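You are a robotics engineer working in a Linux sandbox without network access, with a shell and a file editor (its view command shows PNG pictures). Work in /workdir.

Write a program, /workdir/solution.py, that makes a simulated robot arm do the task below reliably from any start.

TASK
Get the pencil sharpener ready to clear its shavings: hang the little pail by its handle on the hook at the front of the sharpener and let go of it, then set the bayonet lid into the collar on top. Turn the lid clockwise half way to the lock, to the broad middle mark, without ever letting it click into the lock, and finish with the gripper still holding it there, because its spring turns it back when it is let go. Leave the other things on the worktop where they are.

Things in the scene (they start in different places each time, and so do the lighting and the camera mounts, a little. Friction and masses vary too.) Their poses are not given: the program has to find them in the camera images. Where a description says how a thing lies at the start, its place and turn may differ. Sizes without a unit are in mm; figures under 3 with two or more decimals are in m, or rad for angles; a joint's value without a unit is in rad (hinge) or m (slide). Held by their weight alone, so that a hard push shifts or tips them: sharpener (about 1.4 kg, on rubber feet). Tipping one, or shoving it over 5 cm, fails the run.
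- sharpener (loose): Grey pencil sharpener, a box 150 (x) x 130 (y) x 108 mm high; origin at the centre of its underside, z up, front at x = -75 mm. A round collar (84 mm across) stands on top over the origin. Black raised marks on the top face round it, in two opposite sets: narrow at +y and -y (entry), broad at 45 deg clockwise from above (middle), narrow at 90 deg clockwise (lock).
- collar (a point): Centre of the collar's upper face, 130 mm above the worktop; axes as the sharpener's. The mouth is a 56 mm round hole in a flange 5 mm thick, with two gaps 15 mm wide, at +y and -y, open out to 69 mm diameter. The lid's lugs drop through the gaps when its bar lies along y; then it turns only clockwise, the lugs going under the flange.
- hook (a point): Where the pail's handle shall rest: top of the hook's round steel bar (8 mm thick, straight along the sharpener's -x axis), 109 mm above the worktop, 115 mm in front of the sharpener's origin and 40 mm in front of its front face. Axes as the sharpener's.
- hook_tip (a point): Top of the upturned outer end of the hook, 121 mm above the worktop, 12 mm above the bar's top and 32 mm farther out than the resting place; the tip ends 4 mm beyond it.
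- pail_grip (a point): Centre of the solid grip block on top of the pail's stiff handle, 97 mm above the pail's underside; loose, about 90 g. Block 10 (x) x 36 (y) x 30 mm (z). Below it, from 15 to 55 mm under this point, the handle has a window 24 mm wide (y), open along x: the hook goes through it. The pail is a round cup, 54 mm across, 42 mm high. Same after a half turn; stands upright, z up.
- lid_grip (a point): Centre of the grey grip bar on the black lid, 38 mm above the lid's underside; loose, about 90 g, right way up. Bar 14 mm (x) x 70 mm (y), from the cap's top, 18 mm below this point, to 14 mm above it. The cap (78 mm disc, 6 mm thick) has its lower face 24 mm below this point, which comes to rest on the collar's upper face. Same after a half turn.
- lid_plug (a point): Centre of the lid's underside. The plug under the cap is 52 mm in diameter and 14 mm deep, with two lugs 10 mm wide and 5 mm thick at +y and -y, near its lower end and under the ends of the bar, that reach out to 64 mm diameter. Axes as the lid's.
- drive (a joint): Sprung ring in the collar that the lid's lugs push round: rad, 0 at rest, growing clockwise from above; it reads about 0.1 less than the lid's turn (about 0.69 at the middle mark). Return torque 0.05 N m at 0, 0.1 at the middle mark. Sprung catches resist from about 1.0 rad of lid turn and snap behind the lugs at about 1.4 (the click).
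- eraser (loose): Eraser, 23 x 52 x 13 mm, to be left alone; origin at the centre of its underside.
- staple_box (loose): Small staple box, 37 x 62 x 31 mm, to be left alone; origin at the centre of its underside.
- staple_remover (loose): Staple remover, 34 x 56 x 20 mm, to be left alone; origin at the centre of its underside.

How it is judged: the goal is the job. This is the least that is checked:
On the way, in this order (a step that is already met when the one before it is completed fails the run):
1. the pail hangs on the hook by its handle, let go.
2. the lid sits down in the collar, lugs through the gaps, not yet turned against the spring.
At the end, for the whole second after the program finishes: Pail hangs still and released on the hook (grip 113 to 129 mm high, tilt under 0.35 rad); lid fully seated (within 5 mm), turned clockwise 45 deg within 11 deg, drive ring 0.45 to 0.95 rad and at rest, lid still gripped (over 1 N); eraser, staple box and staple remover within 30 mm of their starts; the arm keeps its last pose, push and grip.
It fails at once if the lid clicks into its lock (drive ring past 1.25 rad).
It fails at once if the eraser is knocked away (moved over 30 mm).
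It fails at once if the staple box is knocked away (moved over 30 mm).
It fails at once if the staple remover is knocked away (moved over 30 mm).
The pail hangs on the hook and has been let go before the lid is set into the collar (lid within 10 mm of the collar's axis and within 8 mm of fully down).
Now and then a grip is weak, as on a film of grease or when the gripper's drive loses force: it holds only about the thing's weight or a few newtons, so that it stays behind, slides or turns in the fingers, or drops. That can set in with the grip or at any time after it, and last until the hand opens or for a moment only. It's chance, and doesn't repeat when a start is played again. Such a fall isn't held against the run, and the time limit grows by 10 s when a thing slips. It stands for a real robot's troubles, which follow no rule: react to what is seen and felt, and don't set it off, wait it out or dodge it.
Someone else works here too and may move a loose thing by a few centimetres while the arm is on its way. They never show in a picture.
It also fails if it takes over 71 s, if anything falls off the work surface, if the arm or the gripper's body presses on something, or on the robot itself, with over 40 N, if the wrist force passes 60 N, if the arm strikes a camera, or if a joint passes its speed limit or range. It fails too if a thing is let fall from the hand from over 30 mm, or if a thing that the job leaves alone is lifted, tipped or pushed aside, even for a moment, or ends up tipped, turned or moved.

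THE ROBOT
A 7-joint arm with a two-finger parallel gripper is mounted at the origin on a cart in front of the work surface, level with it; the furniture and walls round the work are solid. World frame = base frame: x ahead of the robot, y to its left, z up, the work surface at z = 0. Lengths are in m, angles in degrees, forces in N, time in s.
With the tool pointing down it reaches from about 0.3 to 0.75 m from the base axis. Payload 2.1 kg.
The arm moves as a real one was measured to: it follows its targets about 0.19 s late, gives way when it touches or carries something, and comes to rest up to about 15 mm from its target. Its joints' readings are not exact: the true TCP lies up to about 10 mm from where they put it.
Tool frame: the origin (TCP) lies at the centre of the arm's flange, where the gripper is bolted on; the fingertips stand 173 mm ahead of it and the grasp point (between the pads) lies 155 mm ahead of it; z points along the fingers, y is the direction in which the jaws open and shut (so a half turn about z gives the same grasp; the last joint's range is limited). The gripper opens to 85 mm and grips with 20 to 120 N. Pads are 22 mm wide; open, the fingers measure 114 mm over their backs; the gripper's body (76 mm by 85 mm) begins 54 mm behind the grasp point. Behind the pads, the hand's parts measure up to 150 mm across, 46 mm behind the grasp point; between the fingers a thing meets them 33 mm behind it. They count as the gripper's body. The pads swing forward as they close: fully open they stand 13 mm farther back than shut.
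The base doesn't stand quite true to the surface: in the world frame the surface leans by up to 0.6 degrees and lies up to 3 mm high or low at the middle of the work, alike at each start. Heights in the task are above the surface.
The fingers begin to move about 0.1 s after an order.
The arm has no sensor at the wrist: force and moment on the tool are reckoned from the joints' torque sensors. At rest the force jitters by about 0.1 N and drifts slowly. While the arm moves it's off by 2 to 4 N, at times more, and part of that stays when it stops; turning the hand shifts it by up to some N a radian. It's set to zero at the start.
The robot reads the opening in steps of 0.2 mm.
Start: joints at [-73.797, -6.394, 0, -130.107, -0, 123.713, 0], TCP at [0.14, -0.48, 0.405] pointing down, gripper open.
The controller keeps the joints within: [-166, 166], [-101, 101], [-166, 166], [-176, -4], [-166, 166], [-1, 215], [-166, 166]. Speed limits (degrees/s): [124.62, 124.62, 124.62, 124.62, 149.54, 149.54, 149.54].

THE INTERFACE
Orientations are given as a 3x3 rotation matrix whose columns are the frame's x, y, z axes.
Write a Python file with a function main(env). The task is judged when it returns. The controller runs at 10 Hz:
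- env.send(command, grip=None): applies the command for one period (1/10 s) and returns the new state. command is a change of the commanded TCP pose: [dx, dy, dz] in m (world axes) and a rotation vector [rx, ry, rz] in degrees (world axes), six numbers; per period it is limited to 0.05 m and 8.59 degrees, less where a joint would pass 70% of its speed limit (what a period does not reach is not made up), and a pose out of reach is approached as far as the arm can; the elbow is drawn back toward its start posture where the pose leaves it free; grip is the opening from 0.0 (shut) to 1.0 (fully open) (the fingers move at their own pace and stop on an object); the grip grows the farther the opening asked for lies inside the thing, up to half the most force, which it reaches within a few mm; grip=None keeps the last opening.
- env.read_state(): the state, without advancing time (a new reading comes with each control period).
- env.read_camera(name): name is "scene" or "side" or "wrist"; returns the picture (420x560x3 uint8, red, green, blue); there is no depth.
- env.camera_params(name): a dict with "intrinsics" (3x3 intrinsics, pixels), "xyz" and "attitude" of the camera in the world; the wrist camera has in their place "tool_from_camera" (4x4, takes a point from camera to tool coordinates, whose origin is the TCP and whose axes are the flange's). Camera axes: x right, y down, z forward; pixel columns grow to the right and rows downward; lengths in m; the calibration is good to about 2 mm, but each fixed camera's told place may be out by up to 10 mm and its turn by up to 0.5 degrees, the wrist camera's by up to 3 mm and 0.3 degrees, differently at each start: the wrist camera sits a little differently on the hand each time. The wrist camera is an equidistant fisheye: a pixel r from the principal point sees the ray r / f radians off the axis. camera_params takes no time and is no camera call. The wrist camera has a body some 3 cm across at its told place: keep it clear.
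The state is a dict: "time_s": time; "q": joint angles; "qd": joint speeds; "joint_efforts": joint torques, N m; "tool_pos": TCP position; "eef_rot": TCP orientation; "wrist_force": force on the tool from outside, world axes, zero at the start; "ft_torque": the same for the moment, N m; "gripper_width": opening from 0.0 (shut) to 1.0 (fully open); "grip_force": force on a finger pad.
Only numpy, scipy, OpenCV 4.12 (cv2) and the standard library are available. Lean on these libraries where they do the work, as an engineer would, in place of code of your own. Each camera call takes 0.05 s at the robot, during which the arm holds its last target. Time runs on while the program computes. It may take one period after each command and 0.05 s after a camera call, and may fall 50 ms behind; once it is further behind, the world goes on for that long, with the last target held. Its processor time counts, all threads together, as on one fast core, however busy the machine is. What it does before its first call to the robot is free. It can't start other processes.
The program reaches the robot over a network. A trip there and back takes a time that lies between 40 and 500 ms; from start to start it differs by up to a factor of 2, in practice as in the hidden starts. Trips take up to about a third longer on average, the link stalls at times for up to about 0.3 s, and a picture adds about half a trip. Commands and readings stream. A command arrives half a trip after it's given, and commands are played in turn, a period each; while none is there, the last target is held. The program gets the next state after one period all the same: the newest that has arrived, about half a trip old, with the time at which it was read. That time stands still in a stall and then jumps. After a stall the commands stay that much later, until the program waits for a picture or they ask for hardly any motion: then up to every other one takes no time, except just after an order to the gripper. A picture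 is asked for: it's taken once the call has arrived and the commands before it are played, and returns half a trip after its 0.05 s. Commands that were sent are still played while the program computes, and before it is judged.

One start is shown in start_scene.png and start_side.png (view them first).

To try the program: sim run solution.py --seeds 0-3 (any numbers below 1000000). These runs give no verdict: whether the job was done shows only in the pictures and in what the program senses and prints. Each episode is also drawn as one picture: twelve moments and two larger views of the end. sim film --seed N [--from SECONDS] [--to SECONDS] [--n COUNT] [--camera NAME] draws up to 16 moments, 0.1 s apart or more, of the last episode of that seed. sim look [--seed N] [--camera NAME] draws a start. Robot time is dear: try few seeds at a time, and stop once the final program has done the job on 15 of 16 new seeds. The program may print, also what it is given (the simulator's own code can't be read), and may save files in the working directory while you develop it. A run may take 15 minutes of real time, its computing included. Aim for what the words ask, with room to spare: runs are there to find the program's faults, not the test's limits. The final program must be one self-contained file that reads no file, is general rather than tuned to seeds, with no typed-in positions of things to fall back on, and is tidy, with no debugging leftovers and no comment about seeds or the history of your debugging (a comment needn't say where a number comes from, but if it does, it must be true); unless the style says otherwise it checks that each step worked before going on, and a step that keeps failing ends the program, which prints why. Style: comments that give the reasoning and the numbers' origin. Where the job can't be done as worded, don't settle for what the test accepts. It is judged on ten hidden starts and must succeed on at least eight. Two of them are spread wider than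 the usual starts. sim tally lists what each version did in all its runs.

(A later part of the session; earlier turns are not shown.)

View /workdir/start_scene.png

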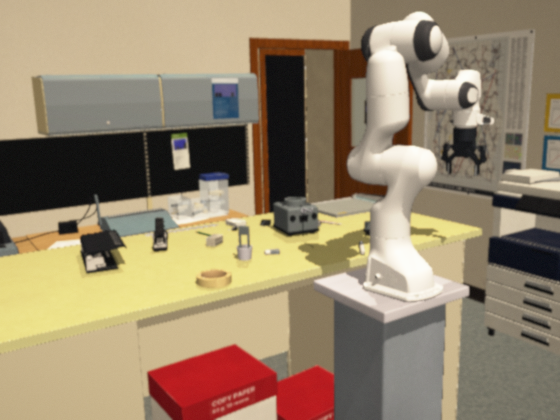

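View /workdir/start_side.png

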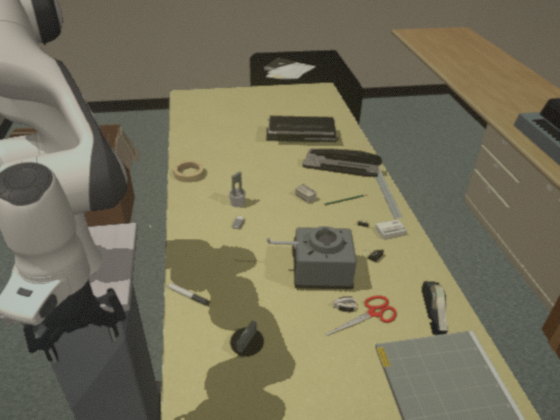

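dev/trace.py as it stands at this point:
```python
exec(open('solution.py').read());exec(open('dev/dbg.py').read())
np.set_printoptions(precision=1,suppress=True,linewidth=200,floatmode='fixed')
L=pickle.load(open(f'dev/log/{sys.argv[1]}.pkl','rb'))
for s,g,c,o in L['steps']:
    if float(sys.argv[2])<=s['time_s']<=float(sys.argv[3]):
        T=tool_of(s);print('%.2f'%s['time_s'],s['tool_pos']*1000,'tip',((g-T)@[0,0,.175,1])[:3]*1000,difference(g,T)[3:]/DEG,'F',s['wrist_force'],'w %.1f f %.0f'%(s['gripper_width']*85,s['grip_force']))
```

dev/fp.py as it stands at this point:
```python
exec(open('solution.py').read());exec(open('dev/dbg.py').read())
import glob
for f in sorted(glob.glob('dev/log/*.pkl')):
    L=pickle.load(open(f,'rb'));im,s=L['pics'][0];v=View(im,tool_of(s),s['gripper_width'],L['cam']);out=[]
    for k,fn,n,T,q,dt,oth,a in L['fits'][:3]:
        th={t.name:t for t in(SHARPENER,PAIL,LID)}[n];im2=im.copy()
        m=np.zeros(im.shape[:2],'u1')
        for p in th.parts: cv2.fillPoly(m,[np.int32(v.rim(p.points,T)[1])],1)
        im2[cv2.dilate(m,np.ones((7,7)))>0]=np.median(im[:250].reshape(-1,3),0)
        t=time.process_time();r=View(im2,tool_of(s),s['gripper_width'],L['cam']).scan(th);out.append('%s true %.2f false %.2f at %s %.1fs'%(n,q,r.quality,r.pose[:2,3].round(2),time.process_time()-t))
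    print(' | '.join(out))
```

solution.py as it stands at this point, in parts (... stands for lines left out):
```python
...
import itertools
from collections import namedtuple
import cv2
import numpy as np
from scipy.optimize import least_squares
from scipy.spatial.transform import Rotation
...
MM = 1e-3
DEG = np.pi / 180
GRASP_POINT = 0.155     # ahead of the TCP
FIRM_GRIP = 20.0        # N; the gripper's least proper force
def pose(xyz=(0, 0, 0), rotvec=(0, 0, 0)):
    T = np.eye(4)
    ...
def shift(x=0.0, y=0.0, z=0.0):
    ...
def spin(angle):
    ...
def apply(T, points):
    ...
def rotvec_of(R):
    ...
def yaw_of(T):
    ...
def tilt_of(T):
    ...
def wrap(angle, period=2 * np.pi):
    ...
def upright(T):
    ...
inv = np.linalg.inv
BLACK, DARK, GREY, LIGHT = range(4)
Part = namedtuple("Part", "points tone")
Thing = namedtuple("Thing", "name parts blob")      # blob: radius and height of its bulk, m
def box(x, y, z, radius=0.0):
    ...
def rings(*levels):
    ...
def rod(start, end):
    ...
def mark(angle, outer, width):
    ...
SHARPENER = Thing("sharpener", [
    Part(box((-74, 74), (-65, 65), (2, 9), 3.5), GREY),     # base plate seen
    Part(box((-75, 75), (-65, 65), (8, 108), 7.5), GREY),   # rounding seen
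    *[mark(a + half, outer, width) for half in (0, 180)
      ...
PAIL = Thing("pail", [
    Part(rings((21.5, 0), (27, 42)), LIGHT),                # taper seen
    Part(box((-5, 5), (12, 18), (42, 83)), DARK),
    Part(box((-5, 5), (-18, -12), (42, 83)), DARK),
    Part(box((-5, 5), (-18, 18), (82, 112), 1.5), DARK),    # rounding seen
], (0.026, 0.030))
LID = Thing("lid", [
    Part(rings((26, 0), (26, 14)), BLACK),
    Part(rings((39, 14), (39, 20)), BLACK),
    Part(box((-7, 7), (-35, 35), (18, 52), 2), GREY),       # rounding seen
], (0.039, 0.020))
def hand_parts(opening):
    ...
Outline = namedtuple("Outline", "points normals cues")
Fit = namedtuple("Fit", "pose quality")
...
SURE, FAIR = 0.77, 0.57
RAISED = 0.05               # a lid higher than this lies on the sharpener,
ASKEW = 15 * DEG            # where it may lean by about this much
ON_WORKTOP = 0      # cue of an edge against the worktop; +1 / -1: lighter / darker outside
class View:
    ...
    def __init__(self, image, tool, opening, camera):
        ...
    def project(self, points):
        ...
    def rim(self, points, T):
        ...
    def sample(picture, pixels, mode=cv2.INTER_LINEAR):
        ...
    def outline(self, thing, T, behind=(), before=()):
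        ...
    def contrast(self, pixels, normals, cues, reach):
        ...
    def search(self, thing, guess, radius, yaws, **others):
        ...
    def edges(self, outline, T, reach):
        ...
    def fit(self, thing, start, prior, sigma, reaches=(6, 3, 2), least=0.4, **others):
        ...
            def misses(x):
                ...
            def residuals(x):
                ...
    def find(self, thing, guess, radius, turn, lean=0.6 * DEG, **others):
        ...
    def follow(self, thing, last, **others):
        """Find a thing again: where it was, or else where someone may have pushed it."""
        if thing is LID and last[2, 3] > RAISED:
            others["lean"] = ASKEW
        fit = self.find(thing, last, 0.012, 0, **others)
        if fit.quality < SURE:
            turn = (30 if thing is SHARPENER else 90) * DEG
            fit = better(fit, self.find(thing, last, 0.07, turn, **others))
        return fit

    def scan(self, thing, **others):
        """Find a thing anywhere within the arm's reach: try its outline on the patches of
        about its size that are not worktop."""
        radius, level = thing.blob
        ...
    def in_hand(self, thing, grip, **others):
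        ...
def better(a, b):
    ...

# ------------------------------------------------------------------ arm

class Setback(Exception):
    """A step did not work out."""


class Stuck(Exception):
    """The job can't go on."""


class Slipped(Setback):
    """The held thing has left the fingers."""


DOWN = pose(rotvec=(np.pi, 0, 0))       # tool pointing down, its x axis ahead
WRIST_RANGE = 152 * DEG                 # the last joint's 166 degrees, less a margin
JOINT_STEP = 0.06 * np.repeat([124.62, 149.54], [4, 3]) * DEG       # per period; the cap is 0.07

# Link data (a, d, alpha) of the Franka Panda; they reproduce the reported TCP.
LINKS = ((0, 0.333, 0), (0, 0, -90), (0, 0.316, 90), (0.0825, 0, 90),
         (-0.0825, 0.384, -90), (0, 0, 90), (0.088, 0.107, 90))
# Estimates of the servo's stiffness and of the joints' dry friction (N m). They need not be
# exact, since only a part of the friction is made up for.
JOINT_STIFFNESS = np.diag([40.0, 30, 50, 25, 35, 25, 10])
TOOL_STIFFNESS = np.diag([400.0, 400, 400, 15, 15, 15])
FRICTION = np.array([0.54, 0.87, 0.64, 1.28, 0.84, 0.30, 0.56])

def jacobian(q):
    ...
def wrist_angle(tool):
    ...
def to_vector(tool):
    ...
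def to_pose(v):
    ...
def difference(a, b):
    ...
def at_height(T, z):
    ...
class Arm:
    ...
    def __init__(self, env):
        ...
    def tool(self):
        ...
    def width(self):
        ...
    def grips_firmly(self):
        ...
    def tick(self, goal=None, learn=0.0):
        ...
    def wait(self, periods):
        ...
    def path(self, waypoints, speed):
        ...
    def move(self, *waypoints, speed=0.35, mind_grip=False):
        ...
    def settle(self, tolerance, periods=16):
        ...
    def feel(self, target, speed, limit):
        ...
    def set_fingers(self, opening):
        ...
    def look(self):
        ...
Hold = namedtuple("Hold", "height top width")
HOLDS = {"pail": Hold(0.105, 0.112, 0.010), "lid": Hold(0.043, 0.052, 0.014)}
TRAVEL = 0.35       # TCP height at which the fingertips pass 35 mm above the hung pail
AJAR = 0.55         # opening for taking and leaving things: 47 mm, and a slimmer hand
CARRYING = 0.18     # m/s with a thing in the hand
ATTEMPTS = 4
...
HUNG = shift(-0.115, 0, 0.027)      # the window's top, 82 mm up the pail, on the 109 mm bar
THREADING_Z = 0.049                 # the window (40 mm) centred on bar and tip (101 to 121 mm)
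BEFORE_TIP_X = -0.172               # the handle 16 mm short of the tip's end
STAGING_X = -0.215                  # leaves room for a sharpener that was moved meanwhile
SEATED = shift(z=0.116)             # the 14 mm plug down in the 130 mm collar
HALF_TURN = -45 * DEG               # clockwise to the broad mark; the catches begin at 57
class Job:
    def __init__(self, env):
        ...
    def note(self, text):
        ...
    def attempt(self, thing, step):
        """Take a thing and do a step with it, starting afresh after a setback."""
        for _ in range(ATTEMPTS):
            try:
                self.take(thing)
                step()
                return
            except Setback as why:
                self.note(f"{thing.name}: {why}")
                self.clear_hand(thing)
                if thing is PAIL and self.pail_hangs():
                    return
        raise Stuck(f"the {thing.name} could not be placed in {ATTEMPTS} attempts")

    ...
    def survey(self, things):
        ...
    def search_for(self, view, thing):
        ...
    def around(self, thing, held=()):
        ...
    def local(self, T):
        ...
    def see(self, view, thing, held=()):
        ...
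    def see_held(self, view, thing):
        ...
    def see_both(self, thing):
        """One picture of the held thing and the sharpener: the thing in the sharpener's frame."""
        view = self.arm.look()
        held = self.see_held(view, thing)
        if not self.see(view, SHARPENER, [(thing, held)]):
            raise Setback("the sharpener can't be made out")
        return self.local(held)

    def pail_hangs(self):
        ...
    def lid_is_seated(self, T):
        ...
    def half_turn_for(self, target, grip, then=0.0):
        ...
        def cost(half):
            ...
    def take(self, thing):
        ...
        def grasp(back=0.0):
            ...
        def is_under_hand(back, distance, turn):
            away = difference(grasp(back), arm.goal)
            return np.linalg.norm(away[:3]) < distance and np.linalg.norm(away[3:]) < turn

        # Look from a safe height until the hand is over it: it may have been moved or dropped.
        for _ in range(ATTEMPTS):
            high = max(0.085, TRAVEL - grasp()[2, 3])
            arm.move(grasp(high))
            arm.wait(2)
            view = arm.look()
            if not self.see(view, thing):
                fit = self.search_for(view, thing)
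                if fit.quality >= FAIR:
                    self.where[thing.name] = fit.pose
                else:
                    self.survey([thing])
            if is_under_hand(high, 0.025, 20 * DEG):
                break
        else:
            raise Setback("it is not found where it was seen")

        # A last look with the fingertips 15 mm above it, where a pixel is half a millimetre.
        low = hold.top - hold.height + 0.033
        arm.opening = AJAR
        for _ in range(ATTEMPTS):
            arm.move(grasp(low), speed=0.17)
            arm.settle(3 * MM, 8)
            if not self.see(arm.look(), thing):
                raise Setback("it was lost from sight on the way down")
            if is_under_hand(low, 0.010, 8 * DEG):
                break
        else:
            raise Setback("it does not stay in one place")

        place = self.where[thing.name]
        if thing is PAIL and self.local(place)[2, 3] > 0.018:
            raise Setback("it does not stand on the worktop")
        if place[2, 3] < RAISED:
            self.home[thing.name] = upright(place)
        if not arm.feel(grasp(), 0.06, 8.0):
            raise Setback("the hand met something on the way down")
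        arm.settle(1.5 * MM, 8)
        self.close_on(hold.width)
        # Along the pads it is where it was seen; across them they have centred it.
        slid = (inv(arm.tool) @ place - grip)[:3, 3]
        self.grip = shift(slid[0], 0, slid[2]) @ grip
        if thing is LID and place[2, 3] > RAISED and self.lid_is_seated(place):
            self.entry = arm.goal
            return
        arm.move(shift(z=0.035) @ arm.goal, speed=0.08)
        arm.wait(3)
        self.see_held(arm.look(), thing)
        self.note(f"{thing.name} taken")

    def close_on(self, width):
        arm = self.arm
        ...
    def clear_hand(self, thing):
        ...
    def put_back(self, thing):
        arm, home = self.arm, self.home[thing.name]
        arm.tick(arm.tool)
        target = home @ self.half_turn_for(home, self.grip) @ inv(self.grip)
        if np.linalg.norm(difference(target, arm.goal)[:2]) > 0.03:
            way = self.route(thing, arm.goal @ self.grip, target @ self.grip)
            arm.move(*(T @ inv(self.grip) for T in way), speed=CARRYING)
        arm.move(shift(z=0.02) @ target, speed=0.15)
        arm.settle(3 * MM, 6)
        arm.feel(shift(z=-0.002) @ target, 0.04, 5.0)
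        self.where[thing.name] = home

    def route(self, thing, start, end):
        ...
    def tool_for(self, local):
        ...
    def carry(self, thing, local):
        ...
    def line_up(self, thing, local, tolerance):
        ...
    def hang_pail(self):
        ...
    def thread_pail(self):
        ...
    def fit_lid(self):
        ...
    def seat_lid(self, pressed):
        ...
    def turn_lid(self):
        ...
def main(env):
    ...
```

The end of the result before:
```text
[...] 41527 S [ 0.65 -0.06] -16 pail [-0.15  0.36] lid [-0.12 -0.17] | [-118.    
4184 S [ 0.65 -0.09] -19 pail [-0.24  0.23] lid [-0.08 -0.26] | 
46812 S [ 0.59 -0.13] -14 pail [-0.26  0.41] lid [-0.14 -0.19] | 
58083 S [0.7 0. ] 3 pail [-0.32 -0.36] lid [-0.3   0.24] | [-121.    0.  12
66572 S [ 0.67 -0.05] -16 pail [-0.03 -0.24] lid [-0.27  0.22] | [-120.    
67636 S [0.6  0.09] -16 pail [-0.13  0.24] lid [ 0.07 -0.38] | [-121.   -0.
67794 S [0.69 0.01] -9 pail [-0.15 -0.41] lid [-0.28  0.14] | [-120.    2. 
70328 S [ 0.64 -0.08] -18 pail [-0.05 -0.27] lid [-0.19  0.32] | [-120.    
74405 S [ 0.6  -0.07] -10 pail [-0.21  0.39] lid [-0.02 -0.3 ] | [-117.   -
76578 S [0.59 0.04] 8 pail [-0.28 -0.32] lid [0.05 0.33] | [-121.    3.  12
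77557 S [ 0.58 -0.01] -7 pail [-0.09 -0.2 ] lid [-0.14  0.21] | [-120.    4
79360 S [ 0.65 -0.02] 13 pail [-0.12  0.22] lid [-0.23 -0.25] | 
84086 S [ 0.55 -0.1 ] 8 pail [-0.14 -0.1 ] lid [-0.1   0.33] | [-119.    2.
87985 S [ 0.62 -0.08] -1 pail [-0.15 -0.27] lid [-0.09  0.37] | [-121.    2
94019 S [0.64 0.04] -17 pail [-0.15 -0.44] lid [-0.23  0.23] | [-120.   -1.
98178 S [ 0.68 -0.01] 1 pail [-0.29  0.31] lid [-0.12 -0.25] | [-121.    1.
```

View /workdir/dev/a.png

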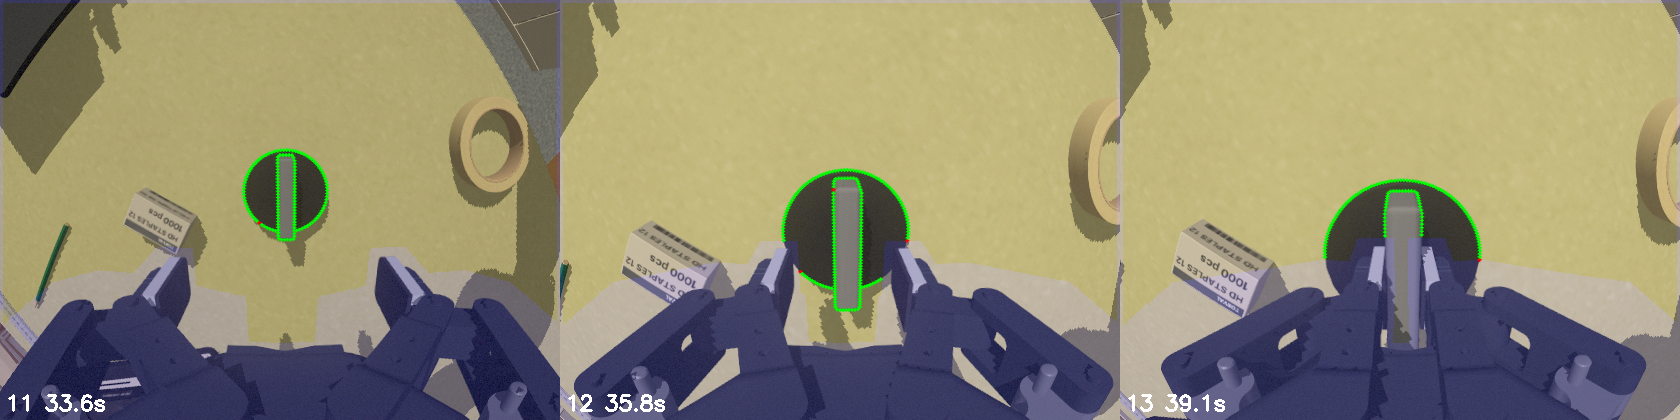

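```bash
cd /workdir; cat > dev/t5.py <<'E'
exec(open('solution.py').read());exec(open('dev/dbg.py').read())
import glob
TH={t.name:t for t in(SHARPENER,PAIL,LID)};rng=np.random.default_rng(1);R={}
for f in sorted(glob.glob('dev/log/*.pkl')):
  L=pickle.load(open(f,'rb'))
  if '4184.' in f: continue
  for k,fn,n,T,q,dt,oth,a in L['fits']:
    if fn!='follow' or q<.7 or rng.random()>.5: continue
    im,s=L['pics'][k];v=View(im,tool_of(s),s['gripper_width'],L['cam']);o={q:[(TH[x],T) for x,T in w] for q,w in oth.items()}
    an=rng.uniform(0,6.3);d=rng.uniform(.01,.05);G=shift(d*np.cos(an),d*np.sin(an))@T@spin(rng.uniform(-.2,.2))
    r=v.follow(TH[n],G,**o);e=np.linalg.norm(((r.pose-T)@[0,0,.1 if n!='lid' else .03,1]))*1000
    R.setdefault(n,[]).append(e)
    if e>3 or r.quality<.7: print(f,k,n,round(q,2),round(r.quality,2),round(e,1),round(d,3))
  st=L['steps'][-21:];z=np.array([s['ft_torque'][2] for s,*_ in st]);print(f[8:-4],(z-z[0]).min().round(2),(z-z[0]).max().round(2),end=' ; ')
for n,e in R.items(): print('\n',n,len(e),np.percentile(e,[50,95,100]).round(1))
E
python3 dev/t5.py
```

```text
dev/log/12638.pkl 16 sharpener 0.95 0.09 13.5 0.041
12638 0.0 0.51 ; 14217 -0.3 0.74 ; 17536 -0.01 0.45 ; 21389 0.0 0.86 ; 25291 -0.22 0.19 ; 26764 -0.06 0.08 ; 38672 -0.01 0.7 ; 39122 -0.04 0.83 ; 41527 0.0 0.66 ; 46812 -0.05 0.2 ; dev/log/58083.pkl 17 sharpener 0.9 0.18 10.1 0.049
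58083 0.0 0.57 ; 66572 -0.29 0.47 ; 67636 0.0 0.34 ; 67794 -0.23 0.52 ; 70328 -0.01 0.32 ; 74405 0.0 0.63 ; 76578 0.0 0.84 ; 77557 -0.5 0.09 ; 79360 -0.04 0.15 ; 84086 0.0 0.32 ; 87985 0.0 0.92 ; 94019 0.0 0.45 ; dev/log/98178.pkl 7 sharpener 0.85 0.44 17.8 0.048
98178 0.0 0.47 ; 
 sharpener 99 [ 0.1  1.6 17.8]

 lid 18 [0.1 0.3 0.7]

 pail 25 [0.2 0.7 0.8]
```

```bash
cd /workdir; python3 - <<'E'
s=open('solution.py').read()
def rep(a,b):
    global s
    assert s.count(a)==1,a
    s=s.replace(a,b)
rep('''            fit = better(fit, self.find(thing, last, 0.07, turn, **others))
''','''            fit = better(fit, self.find(thing, last, 0.07, turn, **others))
        if thing is SHARPENER:
            # A held thing hides other parts of it once it has moved, so start from all sides.
            for x, y in itertools.product((-0.025, 0.025), repeat=2):
                if fit.quality < FAIR:
                    fit = better(fit, self.find(thing, shift(x, y) @ last, 0.03, 18 * DEG, **others))
''')
rep('''class Stuck(Exception):
    """The job can't go on."""


class Slipped(Setback):
    """The held thing has left the fingers."""
''','''class Slipped(Setback):
    """The held thing has left the fingers."""


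class SharpenerLost(Setback):
    """The sharpener is not in the picture where it should be."""


class Stuck(Exception):
    """The job can't go on."""
''')
rep('raise Setback("the sharpener can','raise SharpenerLost("the sharpener can')
rep('''                    return
        raise Stuck(f"the {thing''','''                    return
                if isinstance(why, SharpenerLost):
                    self.survey([SHARPENER])
        raise Stuck(f"the {thing''')
rep('''        arm.move(shift(z=0.02) @ target, speed=0.15)
        arm.settle(3 * MM, 6)
''','''        if arm.goal[2, 3] > target[2, 3] + 0.02:
            arm.move(shift(z=0.02) @ target, speed=0.15)
        arm.settle(3 * MM, 6)
''')
rep("arm.move(shift(z=0.035) @ arm.goal, speed=0.08)","arm.move(shift(z=0.035) @ arm.goal, speed=0.08, mind_grip=True)")
open('solution.py','w').write(s)
E
python3 dev/t5.py | tail -7; cat solution.py; awk 'length>110' solution.py | wc -l
```

```text
12638 0.0 0.51 ; 14217 -0.3 0.74 ; 17536 -0.01 0.45 ; 21389 0.0 0.86 ; 25291 -0.22 0.19 ; 26764 -0.06 0.08 ; 38672 -0.01 0.7 ; 39122 -0.04 0.83 ; 41527 0.0 0.66 ; 46812 -0.05 0.2 ; 58083 0.0 0.57 ; 66572 -0.29 0.47 ; 67636 0.0 0.34 ; 67794 -0.23 0.52 ; 70328 -0.01 0.32 ; 74405 0.0 0.63 ; 76578 0.0 0.84 ; 77557 -0.5 0.09 ; 79360 -0.04 0.15 ; 84086 0.0 0.32 ; 87985 0.0 0.92 ; 94019 0.0 0.45 ; 98178 0.0 0.47 ; 
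 sharpener 99 [0.1 1.2 2.1]

 lid 18 [0.1 0.3 0.7]

 pail 25 [0.2 0.7 0.8]
"""Hang the pail on the sharpener's hook, seat the bayonet lid and hold it half turned.

The arm's readings are out by up to 10 mm and the lid has 2 mm of play, so nothing is placed
by the readings alone. The held thing and the sharpener are measured in the same wrist
picture, where the errors of arm and camera mount cancel, and the hand moves by the
difference. Each step is checked by sight or feel; a failed one is taken up again from a
fresh grip, and one that keeps failing ends the program with the reason.
"""
import itertools
from collections import namedtuple

import cv2
import numpy as np
from scipy.optimize import least_squares
from scipy.spatial.transform import Rotation

cv2.setNumThreads(1)    # all threads' time is charged, so more of them gain nothing
MM = 1e-3
DEG = np.pi / 180
GRASP_POINT = 0.155     # ahead of the TCP
FIRM_GRIP = 20.0        # N; the gripper's least proper force


# ------------------------------------------------------------------ poses (4x4, m, rad)

def pose(xyz=(0, 0, 0), rotvec=(0, 0, 0)):
    T = np.eye(4)
    T[:3, :3] = cv2.Rodrigues(np.array(rotvec, float))[0]
    T[:3, 3] = xyz
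    return T


def shift(x=0.0, y=0.0, z=0.0):
    return pose((x, y, z))


def spin(angle):
    return pose(rotvec=(0, 0, angle))


def apply(T, points):
    return points @ T[:3, :3].T + T[:3, 3]


def rotvec_of(R):
    return Rotation.from_matrix(R[:3, :3]).as_rotvec()


def yaw_of(T):
    return np.arctan2(T[1, 0], T[0, 0])


def tilt_of(T):
    return np.arccos(min(1.0, T[2, 2]))


def wrap(angle, period=2 * np.pi):
    return (angle + period / 2) % period - period / 2


def upright(T):
    """The same place and heading, standing plumb."""
    return pose(T[:3, 3], (0, 0, yaw_of(T)))


inv = np.linalg.inv


# ------------------------------------------------------------------ shapes
# A thing is a list of convex parts, in the order in which they cover each other when seen
# from above, with its origin at the centre of its underside. Sizes are in mm and come from
# the task's text unless marked "seen": those were measured in wrist pictures.

BLACK, DARK, GREY, LIGHT = range(4)
Part = namedtuple("Part", "points tone")
Thing = namedtuple("Thing", "name parts blob")      # blob: radius and height of its bulk, m


def box(x, y, z, radius=0.0):
    """Corner points of a box with the given ranges, its edges rounded by `radius`."""
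    signs = np.array(list(itertools.product((-1, 1), repeat=3)))
    ranges = np.array([x, y, z], float)
    corners = ranges.mean(1) + signs * (np.ptp(ranges, axis=1) / 2 - radius)
    if not radius:
        return corners * MM
    fan = np.array([d for d in itertools.product(range(4), repeat=3) if sum(d) == 3], float)
    fan /= np.linalg.norm(fan, axis=1, keepdims=True)
    return (corners[:, None] + signs[:, None] * fan * radius).reshape(-1, 3) * MM


def rings(*levels):
    """Points of a round body given as (radius, height) pairs."""
    a = np.linspace(0, 2 * np.pi, 48, endpoint=False)
    return np.vstack([np.c_[r * np.cos(a), r * np.sin(a), np.full(48, z)] for r, z in levels]) * MM


def rod(start, end):
    """A piece of the hook's 8 mm bar between two (x, z) points of its axis."""
    return np.vstack([box((x - 4, x + 4), (-4, 4), (z - 4, z + 4), 4) for x, z in (start, end)])


def mark(angle, outer, width):
    """A mark on the sharpener's top, `angle` degrees clockwise from +y (sizes seen)."""
    points = box((-width / 2, width / 2), (46, outer), (108, 110))
    return Part(apply(spin(-angle * DEG), points), BLACK)


SHARPENER = Thing("sharpener", [
    Part(box((-74, 74), (-65, 65), (2, 9), 3.5), GREY),     # base plate seen
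    Part(box((-75, 75), (-65, 65), (8, 108), 7.5), GREY),   # rounding seen
    *[mark(a + half, outer, width) for half in (0, 180)
      for a, outer, width in ((0, 56, 3), (45, 64, 6), (90, 56, 3))],
    Part(rings((42, 108), (42, 130)), GREY),
    Part(rod((-75, 105), (-142, 105)), GREY),               # bend seen
    Part(rod((-142, 105), (-147, 117)), GREY),
], (0.070, 0.100))

PAIL = Thing("pail", [
    Part(rings((21.5, 0), (27, 42)), LIGHT),                # taper seen
    Part(box((-5, 5), (12, 18), (42, 83)), DARK),
    Part(box((-5, 5), (-18, -12), (42, 83)), DARK),
    Part(box((-5, 5), (-18, 18), (82, 112), 1.5), DARK),    # rounding seen
], (0.026, 0.030))

LID = Thing("lid", [
    Part(rings((26, 0), (26, 14)), BLACK),
    Part(rings((39, 14), (39, 20)), BLACK),
    Part(box((-7, 7), (-35, 35), (18, 52), 2), GREY),       # rounding seen
], (0.039, 0.020))


def hand_parts(opening):
    """Generous hulls of the gripper in the tool frame, to blank it out of the pictures."""
    gap, tip = 42.5 * opening, 175 - 13 * opening ** 2
    finger = box((-14, 14), (gap - 3, gap + 14), (tip - 42, tip))
    link = np.vstack([box((-19, 19), (gap + 2, gap + 24), (tip - 50, tip - 36)),
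                      box((-22, 22), (10, 75), (60, 109))])
    palm = box((-23, 23), (-42, 42), (60, 88))
    return [finger, finger * (1, -1, 1), link, link * (1, -1, 1), palm]


# ------------------------------------------------------------------ vision

Outline = namedtuple("Outline", "points normals cues")
Fit = namedtuple("Fit", "pose quality")
# Fit quality that ends a search, and the least that is believed. In trials other things on
# the worktop reached 0.45 at most, the right ones 0.7 to 1.
SURE, FAIR = 0.77, 0.57
RAISED = 0.05               # a lid higher than this lies on the sharpener,
ASKEW = 15 * DEG            # where it may lean by about this much
ON_WORKTOP = 0      # cue of an edge against the worktop; +1 / -1: lighter / darker outside


class View:
    """One wrist picture, and the fitting of known shapes to the edges in it."""

    def __init__(self, image, tool, opening, camera):
        self.tool = tool
        self.K = np.asarray(camera["intrinsics"])
        self.camera = tool @ np.asarray(camera["tool_from_camera"])
        self.to_camera = inv(self.camera)

        # The worktop is yellow and our things are grey or black. Yellowness over
        # brightness is the same in light and shade, so shadows make no false outlines.
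        rgb = cv2.GaussianBlur(image.astype(np.float32), (0, 0), 0.6)
        self.bright = (rgb[..., 0] + rgb[..., 1]) / 2
        self.log_bright = np.log(self.bright + 12)      # the 12 keeps noise in black from counting
        # The lens spreads up to a fifth of the worktop's yellow over its dark neighbours.
        # Taking that much off does no harm where there is less.
        rgb -= 0.2 * cv2.blur(cv2.blur(rgb, (41, 41)), (41, 41))
        level, blue = np.maximum((rgb[..., 0] + rgb[..., 1]) / 2, 0), np.maximum(rgb[..., 2], 0)
        # The light's colour varies: balance it so that the worktop has the 52 % of blue that
        # it shows in white light. The ratio is then near 0.45 on it and near 0 on grey.
        share = (blue / (level + 1))[::4, ::4][level[::4, ::4] > 40]
        self.yellow = level - blue * np.float32(0.52 / np.median(share[share < 0.7]))
        # Haze can tint black, but never as deeply as even the darkest shade leaves the worktop.
        depth = self.yellow / np.percentile(self.yellow[::4, ::4], 75)
        self.worktop = np.clip(np.minimum((self.yellow / (level + 12) - 0.17) / 0.16,
                                          (depth - 0.1) / 0.2), 0, 1).astype(np.float32)

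        self.free = np.zeros(level.shape, np.uint8)
        self.free[3:-3, 3:-3] = 1
        for points in hand_parts(opening):
            cv2.fillPoly(self.free, [np.int32(self.rim(points, tool)[1].round())], 0)

    def project(self, points):
        """Pixels of world points in the equidistant fisheye."""
        p = apply(self.to_camera, points)
        r = np.hypot(p[..., 0], p[..., 1]) + 1e-12
        return p[..., :2] * (self.K[0, 0] * np.arctan2(r, p[..., 2]) / r)[..., None] + self.K[:2, 2]

    def rim(self, points, T):
        """Points every 3 pixels round a convex part's outline: own frame, pixel, normal."""
        world = apply(T, points)
        rays = world - self.camera[:3, 3]
        flat = rays[:, :2] / np.maximum(-rays[:, 2:], 1e-3)     # straight edges stay straight
        order = cv2.convexHull(np.float32(flat), returnPoints=False)[:, 0]
        order = np.r_[order, order[0]]
        run = np.r_[0, np.cumsum(np.linalg.norm(np.diff(self.project(world[order]), axis=0), axis=1))]
        at = np.linspace(0, run[-1], max(8, int(run[-1] / 3)), endpoint=False) + 0.3
        own = np.stack([np.interp(np.r_[at, at + 0.2], run, c) for c in points[order].T], 1)
        pixels, ahead = np.split(self.project(apply(T, own)), 2)
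        normals = (ahead - pixels)[:, ::-1] * (-1, 1)
        normals /= np.linalg.norm(normals, axis=1, keepdims=True) + 1e-12
        return own[:len(at)], pixels, normals

    @staticmethod
    def sample(picture, pixels, mode=cv2.INTER_LINEAR):
        grid = np.float32(pixels).reshape(len(pixels), -1, 2)
        return cv2.remap(picture, grid, None, mode).reshape(pixels.shape[:-1])

    def outline(self, thing, T, behind=(), before=()):
        """The edges of `thing` at pose T that should show, given the (thing, pose) pairs
        behind and before it. Parts are painted in turn to learn what borders on what."""
        labels = np.zeros_like(self.free)
        tones, own = [GREY], []
        for other, at in (*behind, (thing, T), *before):
            for part in other.parts:
                points, pixels, normals = self.rim(part.points, at)
                cv2.fillPoly(labels, [np.int32(pixels * 16)], len(tones), shift=4)
                if other is thing:
                    own.append((points, pixels, normals, np.full(len(points), len(tones))))
                tones.append(part.tone)
        points, pixels, normals, label = map(np.concatenate, zip(*own))
        inner, outer = (self.sample(labels, pixels + d * normals, cv2.INTER_NEAREST) for d in (-1, 2.5))
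        step = np.take(tones, outer) - np.take(tones, label)
        # Neighbouring tones are left out: a shadow can turn their order round.
        keep = (inner == label) & (outer < label) & ((outer == 0) | (abs(step) >= 2))
        if thing is SHARPENER:
            # Where a wall is seen edge on, its upper and lower edges can't be told apart.
            on_wall = abs(abs(points[:, :2]) - (0.075, 0.065)) < 0.004
            edge_on = abs(points - apply(inv(T), self.camera[:3, 3]))[:, :2] < 0.018
            keep &= (outer > 0) | ~(on_wall & edge_on).any(1)
        return Outline(points[keep], normals[keep], np.where(outer == 0, ON_WORKTOP, np.sign(step))[keep])

    def contrast(self, pixels, normals, cues, reach):
        """-1..1: how well the picture shows the expected kind of edge at the pixels
        (one row of pixels for each outline point)."""
        inner, outer = (pixels + d * normals[:, None] for d in (-reach, reach))
        result = np.zeros(pixels.shape[:2], np.float32)
        for rows, picture, gain in ((cues == ON_WORKTOP, self.worktop, 1.0),
                                    (cues > 0, self.log_bright, 2.5), (cues < 0, self.log_bright, -2.5)):
            if rows.any():
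                result[rows] = gain * (self.sample(picture, outer[rows]) - self.sample(picture, inner[rows]))
        seen = self.sample(self.free, inner, cv2.INTER_NEAREST) & self.sample(self.free, outer, cv2.INTER_NEAREST)
        return np.clip(result, -1, 1) * seen

    def search(self, thing, guess, radius, yaws, **others):
        """(score, pose) of the best match within `radius` of the guess, for each turn."""
        step = 3.5 * np.linalg.norm(guess[:3, 3] - self.camera[:3, 3]) / self.K[0, 0]
        line = step * np.arange(-np.ceil(radius / step), np.ceil(radius / step) + 1)
        moves = np.array([(x, y) for x in line for y in line if np.hypot(x, y) <= radius + step / 2])
        found = []
        for yaw in yaws:
            T = guess @ spin(yaw)
            edges = self.outline(thing, T, **others)
            if len(edges.points) < 10:
                continue
            points, normals, cues = (a[::len(a) // 90 + 1] for a in edges)
            world = apply(T, points)
            pixels = self.project(world)
            slope = np.stack([self.project(world + d) - pixels for d in np.eye(3)[:2] * MM], 1) / MM
            score = self.contrast(pixels[:, None] + moves @ slope, normals, cues, 2.5).mean(0)
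            found.append((score.max(), shift(*moves[score.argmax()]) @ T))
        return sorted(found, key=lambda f: -f[0])

    def edges(self, outline, T, reach):
        """Look along each normal for the edge. Returns its pixel and whether one was found,
        and whether the place can be seen at all."""
        points, normals, cues = outline
        pixels = self.project(apply(T, points))
        offsets = np.arange(-reach - 1, reach + 1.1, 0.5)
        line = pixels[:, None] + offsets[:, None] * normals[:, None]
        # The edge lies at the steepest place of a linear measure; a ratio or a logarithm
        # would pull it to the dark side.
        profile = np.where((cues == ON_WORKTOP)[:, None], self.sample(self.yellow, line),
                           cues[:, None] * self.sample(self.bright, line))
        slope = np.maximum(np.gradient(profile, axis=1), 0)
        peak = (slope >= np.roll(slope, 1, 1)) & (slope > np.roll(slope, -1, 1))
        merit = (self.contrast(line, normals, cues, 2) > 0.35) * peak * np.sqrt(slope)
        merit = (merit / (1 + (offsets / reach) ** 2))[:, 1:-1]
        rows, best = np.arange(len(points)), merit.argmax(1) + 1
        a, b, c = (slope[rows, best + d] for d in (-1, 0, 1))
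        offset = offsets[best] + 0.25 * (c - a) / np.maximum(2 * b - a - c, 1e-6)
        seen = self.sample(self.free, pixels, cv2.INTER_NEAREST) > 0
        return pixels + offset[:, None] * normals, seen & (merit.max(1) > 0), seen

    def fit(self, thing, start, prior, sigma, reaches=(6, 3, 2), least=0.4, **others):
        """Refine a pose on the edges. `sigma` says how far it may be from `prior` (shift and
        turn, own axes). Quality: the share of the visible outline that lies on an edge; it
        is marked down when less than the share `least` of the outline is in view."""
        offset = inv(prior) @ start
        x = np.r_[offset[:3, 3], rotvec_of(offset)]
        T, quality = start, 0.0
        for reach in reaches:
            outline = self.outline(thing, T, **others)
            if len(outline.points) < 15:
                return Fit(T, 0.0)
            target, found, seen = self.edges(outline, T, reach)
< truncated lines 306-691 >
... def see_held(self, view, thing):
        """Measure the grip anew; one that has shifted much is not worked with."""
        fit = view.in_hand(thing, self.grip, **self.around(thing))
        if fit.quality < FAIR:
            raise Setback("it does not lie in the fingers as it should")
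        self.grip = inv(view.tool) @ fit.pose
        _, along, height = apply(inv(self.grip), np.array([0, 0, GRASP_POINT]))
        swing = np.arccos(min(1.0, -self.grip[2, 2]))
        if height - HOLDS[thing.name].height > 0.012 or abs(along) > 0.012 or swing > 12 * DEG:
            raise Setback("it has slid or swung in the fingers")
        return fit.pose

    def see_both(self, thing):
        """One picture of the held thing and the sharpener: the thing in the sharpener's frame."""
        view = self.arm.look()
        held = self.see_held(view, thing)
        if not self.see(view, SHARPENER, [(thing, held)]):
            raise SharpenerLost("the sharpener can't be made out")
        return self.local(held)

    def pail_hangs(self):
        """Whether the pail is seen on the hook, about plumb and at the hanging height."""
        if np.linalg.norm(self.local(self.where["pail"])[:2, 3] - HUNG[:2, 3]) > 0.06:
            return False
        for _ in range(2):      # a second look, in case it was caught in mid swing
            view = self.arm.look()
            self.see(view, SHARPENER, [(PAIL, self.where["sharpener"] @ HUNG)])
            fit = view.find(PAIL, self.where["sharpener"] @ HUNG, 0.03, 12 * DEG, 8 * DEG, **self.around(PAIL))
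            local = self.local(fit.pose)
            x, y, z = apply(local, np.array([0, 0, 0.082]))     # the top of the window
            if (fit.quality >= FAIR and -0.145 < x < -0.085 and abs(y) < 0.012
                    and abs(z - 0.109) < 0.008 and tilt_of(local) < 0.3):
                self.hung = local
                self.note("pail hangs on the hook")
                return True
            self.arm.wait(3)
        return False

    def lid_is_seated(self, T):
        offset = inv(SEATED) @ self.local(T)
        return np.linalg.norm(offset[:2, 3]) < 6 * MM and offset[2, 3] < 3 * MM and tilt_of(offset) < 4 * DEG

    # -------------------------------------------------------------- taking and leaving

    def half_turn_for(self, target, grip, then=0.0):
        """Pail and lid are the same after a half turn: of the two ways to have the thing at
        `target`, the one nearer the hand's heading that the wrist can reach, and turn on from."""
        def cost(half):
            angle = wrist_angle(target @ half @ inv(grip))
            beyond = max(abs(angle), abs(angle + then)) > WRIST_RANGE
            return abs(angle - wrist_angle(self.arm.goal)) + 10 * beyond
        return min((spin(0), spin(np.pi)), key=cost)

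    def take(self, thing):
        """Find the thing, grip it, lift it a little and make sure that it came along."""
        arm, hold = self.arm, HOLDS[thing.name]
        grip = inv(shift(z=hold.height + GRASP_POINT) @ spin(np.pi / 2) @ DOWN)

        def grasp(back=0.0):
            """The tool pose that grips the thing as last seen, drawn `back` along the fingers."""
            at = self.where[thing.name]
            at = at if tilt_of(at) > 3 * DEG else upright(at)
            then = HALF_TURN if at[2, 3] > RAISED else 0.0
            return at @ self.half_turn_for(at, grip, then) @ inv(grip) @ shift(z=-back)

        def is_under_hand(back, distance, turn):
            away = difference(grasp(back), arm.goal)
            return np.linalg.norm(away[:3]) < distance and np.linalg.norm(away[3:]) < turn

        # Look from a safe height until the hand is over it: it may have been moved or dropped.
        for _ in range(ATTEMPTS):
            high = max(0.085, TRAVEL - grasp()[2, 3])
            arm.move(grasp(high))
            arm.wait(2)
            view = arm.look()
            if not self.see(view, thing):
                fit = self.search_for(view, thing)
                if fit.quality >= FAIR:
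                    self.where[thing.name] = fit.pose
                else:
                    self.survey([thing])
            if is_under_hand(high, 0.025, 20 * DEG):
                break
        else:
            raise Setback("it is not found where it was seen")

        # A last look with the fingertips 15 mm above it, where a pixel is half a millimetre.
        low = hold.top - hold.height + 0.033
        arm.opening = AJAR
        for _ in range(ATTEMPTS):
            arm.move(grasp(low), speed=0.17)
            arm.settle(3 * MM, 8)
            if not self.see(arm.look(), thing):
                raise Setback("it was lost from sight on the way down")
            if is_under_hand(low, 0.010, 8 * DEG):
                break
        else:
            raise Setback("it does not stay in one place")

        place = self.where[thing.name]
        if thing is PAIL and self.local(place)[2, 3] > 0.018:
            raise Setback("it does not stand on the worktop")
        if place[2, 3] < RAISED:
            self.home[thing.name] = upright(place)
        if not arm.feel(grasp(), 0.06, 8.0):
            raise Setback("the hand met something on the way down")
        arm.settle(1.5 * MM, 8)
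        self.close_on(hold.width)
        # Along the pads it is where it was seen; across them they have centred it.
        slid = (inv(arm.tool) @ place - grip)[:3, 3]
        self.grip = shift(slid[0], 0, slid[2]) @ grip
        if thing is LID and place[2, 3] > RAISED and self.lid_is_seated(place):
            self.entry = arm.goal
            return
        arm.move(shift(z=0.035) @ arm.goal, speed=0.08, mind_grip=True)
        arm.wait(3)
        self.see_held(arm.look(), thing)
        self.note(f"{thing.name} taken")

    def close_on(self, width):
        arm = self.arm
        for _ in range(ATTEMPTS):
            arm.set_fingers(0.0)
            if abs(arm.width - width) > 3 * MM:
                raise Setback(f"the fingers closed to {arm.width / MM:.0f} mm")
            if arm.grips_firmly:
                arm.held_width = width
                return
            self.note(f"the grip is only {arm.state['grip_force']:.0f} N: gripping again")
            arm.set_fingers(AJAR)
        raise Setback("the grip stays weak")

    def clear_hand(self, thing):
        """After a setback: leave the thing standing safely, if it is still held, and rise
        with an open hand."""
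        arm = self.arm
        if self.entry is not None:
            # Lifting a turned lid would lift the sharpener: turn back and leave it seated.
            arm.held_width = None
            arm.move(self.entry, speed=0.1)
            arm.wait(3)
            self.where["lid"] = self.where["sharpener"] @ SEATED
        elif self.grip is not None:
            try:
                self.put_back(thing)
            except Slipped:
                arm.held_width = None
                arm.tick(arm.tool)
                self.where[thing.name] = at_height(upright(arm.tool @ self.grip), self.home[thing.name][2, 3])
        self.grip = self.entry = None
        arm.set_fingers(AJAR)
        arm.move(at_height(arm.goal, max(TRAVEL, arm.goal[2, 3] + 0.07)), speed=0.2)
        arm.set_fingers(1.0)

    def put_back(self, thing):
        arm, home = self.arm, self.home[thing.name]
        arm.tick(arm.tool)
        target = home @ self.half_turn_for(home, self.grip) @ inv(self.grip)
        if np.linalg.norm(difference(target, arm.goal)[:2]) > 0.03:
            way = self.route(thing, arm.goal @ self.grip, target @ self.grip)
            arm.move(*(T @ inv(self.grip) for T in way), speed=CARRYING)
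        if arm.goal[2, 3] > target[2, 3] + 0.02:
            arm.move(shift(z=0.02) @ target, speed=0.15)
        arm.settle(3 * MM, 6)
        arm.feel(shift(z=-0.002) @ target, 0.04, 5.0)
        self.where[thing.name] = home

    def route(self, thing, start, end):
        """Waypoints for a carried thing from above `start` to above `end`."""
        frame = upright(self.where["sharpener"])
        a, b = ((inv(frame) @ T)[:3, 3] for T in (start, end))
        rear = a if a[0] > b[0] else b
        if thing is LID or (rear[0] > -0.075 and abs(rear[1]) < 0.105):
            z = frame[2, 3] + 0.165     # over the collar (130 mm) and the hung pail (139 mm)
            return [at_height(start, z), at_height(end, z)]
        # The pail goes round by the front and low, since it topples if it falls far: 24 mm over
        # the tallest small thing (31 mm), or over the lid (52 mm) if that lies near the way.
        corner = pose(apply(frame, np.array([min(rear[0], STAGING_X + 0.02), rear[1], 0])), (0, 0, yaw_of(end)))
        track = np.vstack([np.linspace(T[:2, 3], corner[:2, 3], 30) for T in (start, end)])
        by_lid = np.linalg.norm(track - self.where["lid"][:2, 3], axis=1).min() < 0.11
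        return [at_height(T, frame[2, 3] + (0.076 if by_lid else 0.055)) for T in (start, corner, end)]

    def tool_for(self, local):
        """The tool pose that has the held thing at a pose in the sharpener's frame, by the
        newest measurements of both."""
        target = self.where["sharpener"] @ local
        then = HALF_TURN if self.hung is not None else 0.0
        return target @ self.half_turn_for(target, self.grip, then) @ inv(self.grip)

    def carry(self, thing, local):
        """Carry the held thing to above a pose in the sharpener's frame, and look there."""
        way = self.route(thing, self.arm.goal @ self.grip, self.tool_for(local) @ self.grip)
        self.arm.move(*(T @ inv(self.grip) for T in way), speed=CARRYING, mind_grip=True)
        self.arm.wait(2)
        self.see_both(thing)

    def line_up(self, thing, local, tolerance):
        """Bring the held thing to a pose by the sharpener until a picture confirms it."""
        for _ in range(ATTEMPTS):
            self.arm.move(self.tool_for(local), speed=0.07)
            self.arm.settle(max(tolerance / 2, 0.9 * MM), 12 if tolerance < 2 * MM else 8)
            miss = inv(local) @ self.see_both(thing)
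            if (np.linalg.norm(miss[:2, 3]) < tolerance and abs(miss[2, 3]) < 5 * MM
                    and abs(wrap(yaw_of(miss), np.pi)) < 2 * DEG):
                return
        raise Setback("it can't be lined up")

    # -------------------------------------------------------------- the pail

    def hang_pail(self):
        arm = self.arm
        self.carry(PAIL, shift(STAGING_X))
        self.line_up(PAIL, shift(BEFORE_TIP_X, 0, THREADING_Z), 4 * MM)     # half the window's play
        try:
            self.thread_pail()
        except Slipped:
            raise
        except Setback:
            # Back off the hook the way it came before anything else is done with it.
            x = self.local(arm.tool @ self.grip)[0, 3]
            arm.move(self.tool_for(shift(x, 0, THREADING_Z)), speed=0.05)
            arm.wait(2)
            arm.feel(self.tool_for(shift(STAGING_X, 0, THREADING_Z)), 0.06, 6.0)
            raise
        self.where["pail"] = self.where["sharpener"] @ HUNG
        self.grip = None
        arm.set_fingers(AJAR)
        arm.move(at_height(arm.goal, TRAVEL), speed=0.15)
        arm.opening = 1.0
        arm.wait(3)
        if not self.pail_hangs():
            raise Setback("it did not stay on the hook")

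    def thread_pail(self):
        """Pass the window over the hook's tip and lower the handle onto the bar. The force
        limits are low because some 10 N on the hook would tip the sharpener."""
        arm, inside = self.arm, at_height(HUNG, THREADING_Z)
        if not arm.feel(self.tool_for(inside), 0.05, 6.0):
            raise Setback("the handle ran into the hook")
        if np.linalg.norm((inv(inside) @ self.see_both(PAIL))[:2, 3]) > 0.012:
            raise Setback("the hook is not in the window")
        arm.feel(self.tool_for(shift(z=-1 * MM) @ HUNG), 0.03, 4.0)
        arm.wait(2)
        x, y, z = (inv(HUNG) @ self.see_both(PAIL))[:3, 3]
        if abs(x) > 0.012 or abs(y) > 0.008 or abs(z) > 0.006:
            raise Setback("the handle does not rest on the hook")

    # -------------------------------------------------------------- the lid

    def fit_lid(self):
        # Aiming 5 mm too deep makes the soft arm press the cap home with a few newtons.
        pressed = shift(z=-5 * MM) @ SEATED
        if self.entry is None:
            self.carry(LID, SEATED)
            self.seat_lid(pressed)
        else:
            self.see_both(LID)
            self.arm.feel(self.tool_for(pressed), 0.02, 9.0)
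        self.entry = self.arm.goal
        self.note("lid seated")
        self.turn_lid()

    def seat_lid(self, pressed):
        arm = self.arm
        above, at_mouth = shift(z=0.142), shift(z=0.133)    # the plug 12 and 3 mm over the collar
        for _ in range(ATTEMPTS):
            self.line_up(LID, above, 4 * MM)
            # The joints break loose one after another, so a descent starts with a swerve of
            # up to 3 mm. A stop just over the mouth leaves it no way to grow in.
            arm.feel(self.tool_for(at_mouth), 0.02, 9.0)
            self.line_up(LID, at_mouth, 1.2 * MM)
            arm.feel(self.tool_for(pressed), 0.018, 9.0)
            self.see_both(LID)
            if self.lid_is_seated(arm.tool @ self.grip):
                return
            self.note("the lid stands on the collar's rim")
            arm.move(shift(z=0.012) @ arm.tool, speed=0.04)
        raise Setback("it does not go into the collar")

    def turn_lid(self):
        """Turn about the lid's axis, still pressing lightly so that the lugs pass under the flange."""
        arm = self.arm
        for _ in range(ATTEMPTS):
            start, axis = arm.goal, upright(arm.goal @ self.grip)
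            angle = wrap(HALF_TURN - yaw_of(self.local(arm.tool @ self.grip)), np.pi)
            # Whatever is seen, the hand never goes far past the mark: the click comes at 77.
            done = wrap(yaw_of(start) - yaw_of(self.entry))
            angle = max(angle, HALF_TURN - 7 * DEG - done)
            for a in np.linspace(0, angle, int(abs(angle) / (3 * DEG)) + 2)[1:]:    # 30 degrees/s
                arm.tick(axis @ spin(a) @ inv(axis) @ start)
            arm.wait(6)
            turned = wrap(yaw_of(self.see_both(LID)), np.pi)
            if not arm.grips_firmly or arm.width > HOLDS["lid"].width + 2 * MM:
                raise Setback("the grip has given way to the spring")
            if not self.lid_is_seated(arm.tool @ self.grip):
                raise Setback("it has risen out of the collar")
            if abs(turned - HALF_TURN) < 3 * DEG:
                self.note(f"lid held at {-turned / DEG:.1f} degrees")
                return
        raise Setback("it does not turn")


def main(env):
    job = Job(env)
    try:
        job.survey([SHARPENER, PAIL, LID])
        job.attempt(PAIL, job.hang_pail)
        job.attempt(LID, job.fit_lid)
    except Stuck as why:
        job.note(f"stopped: {why}")
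4
```

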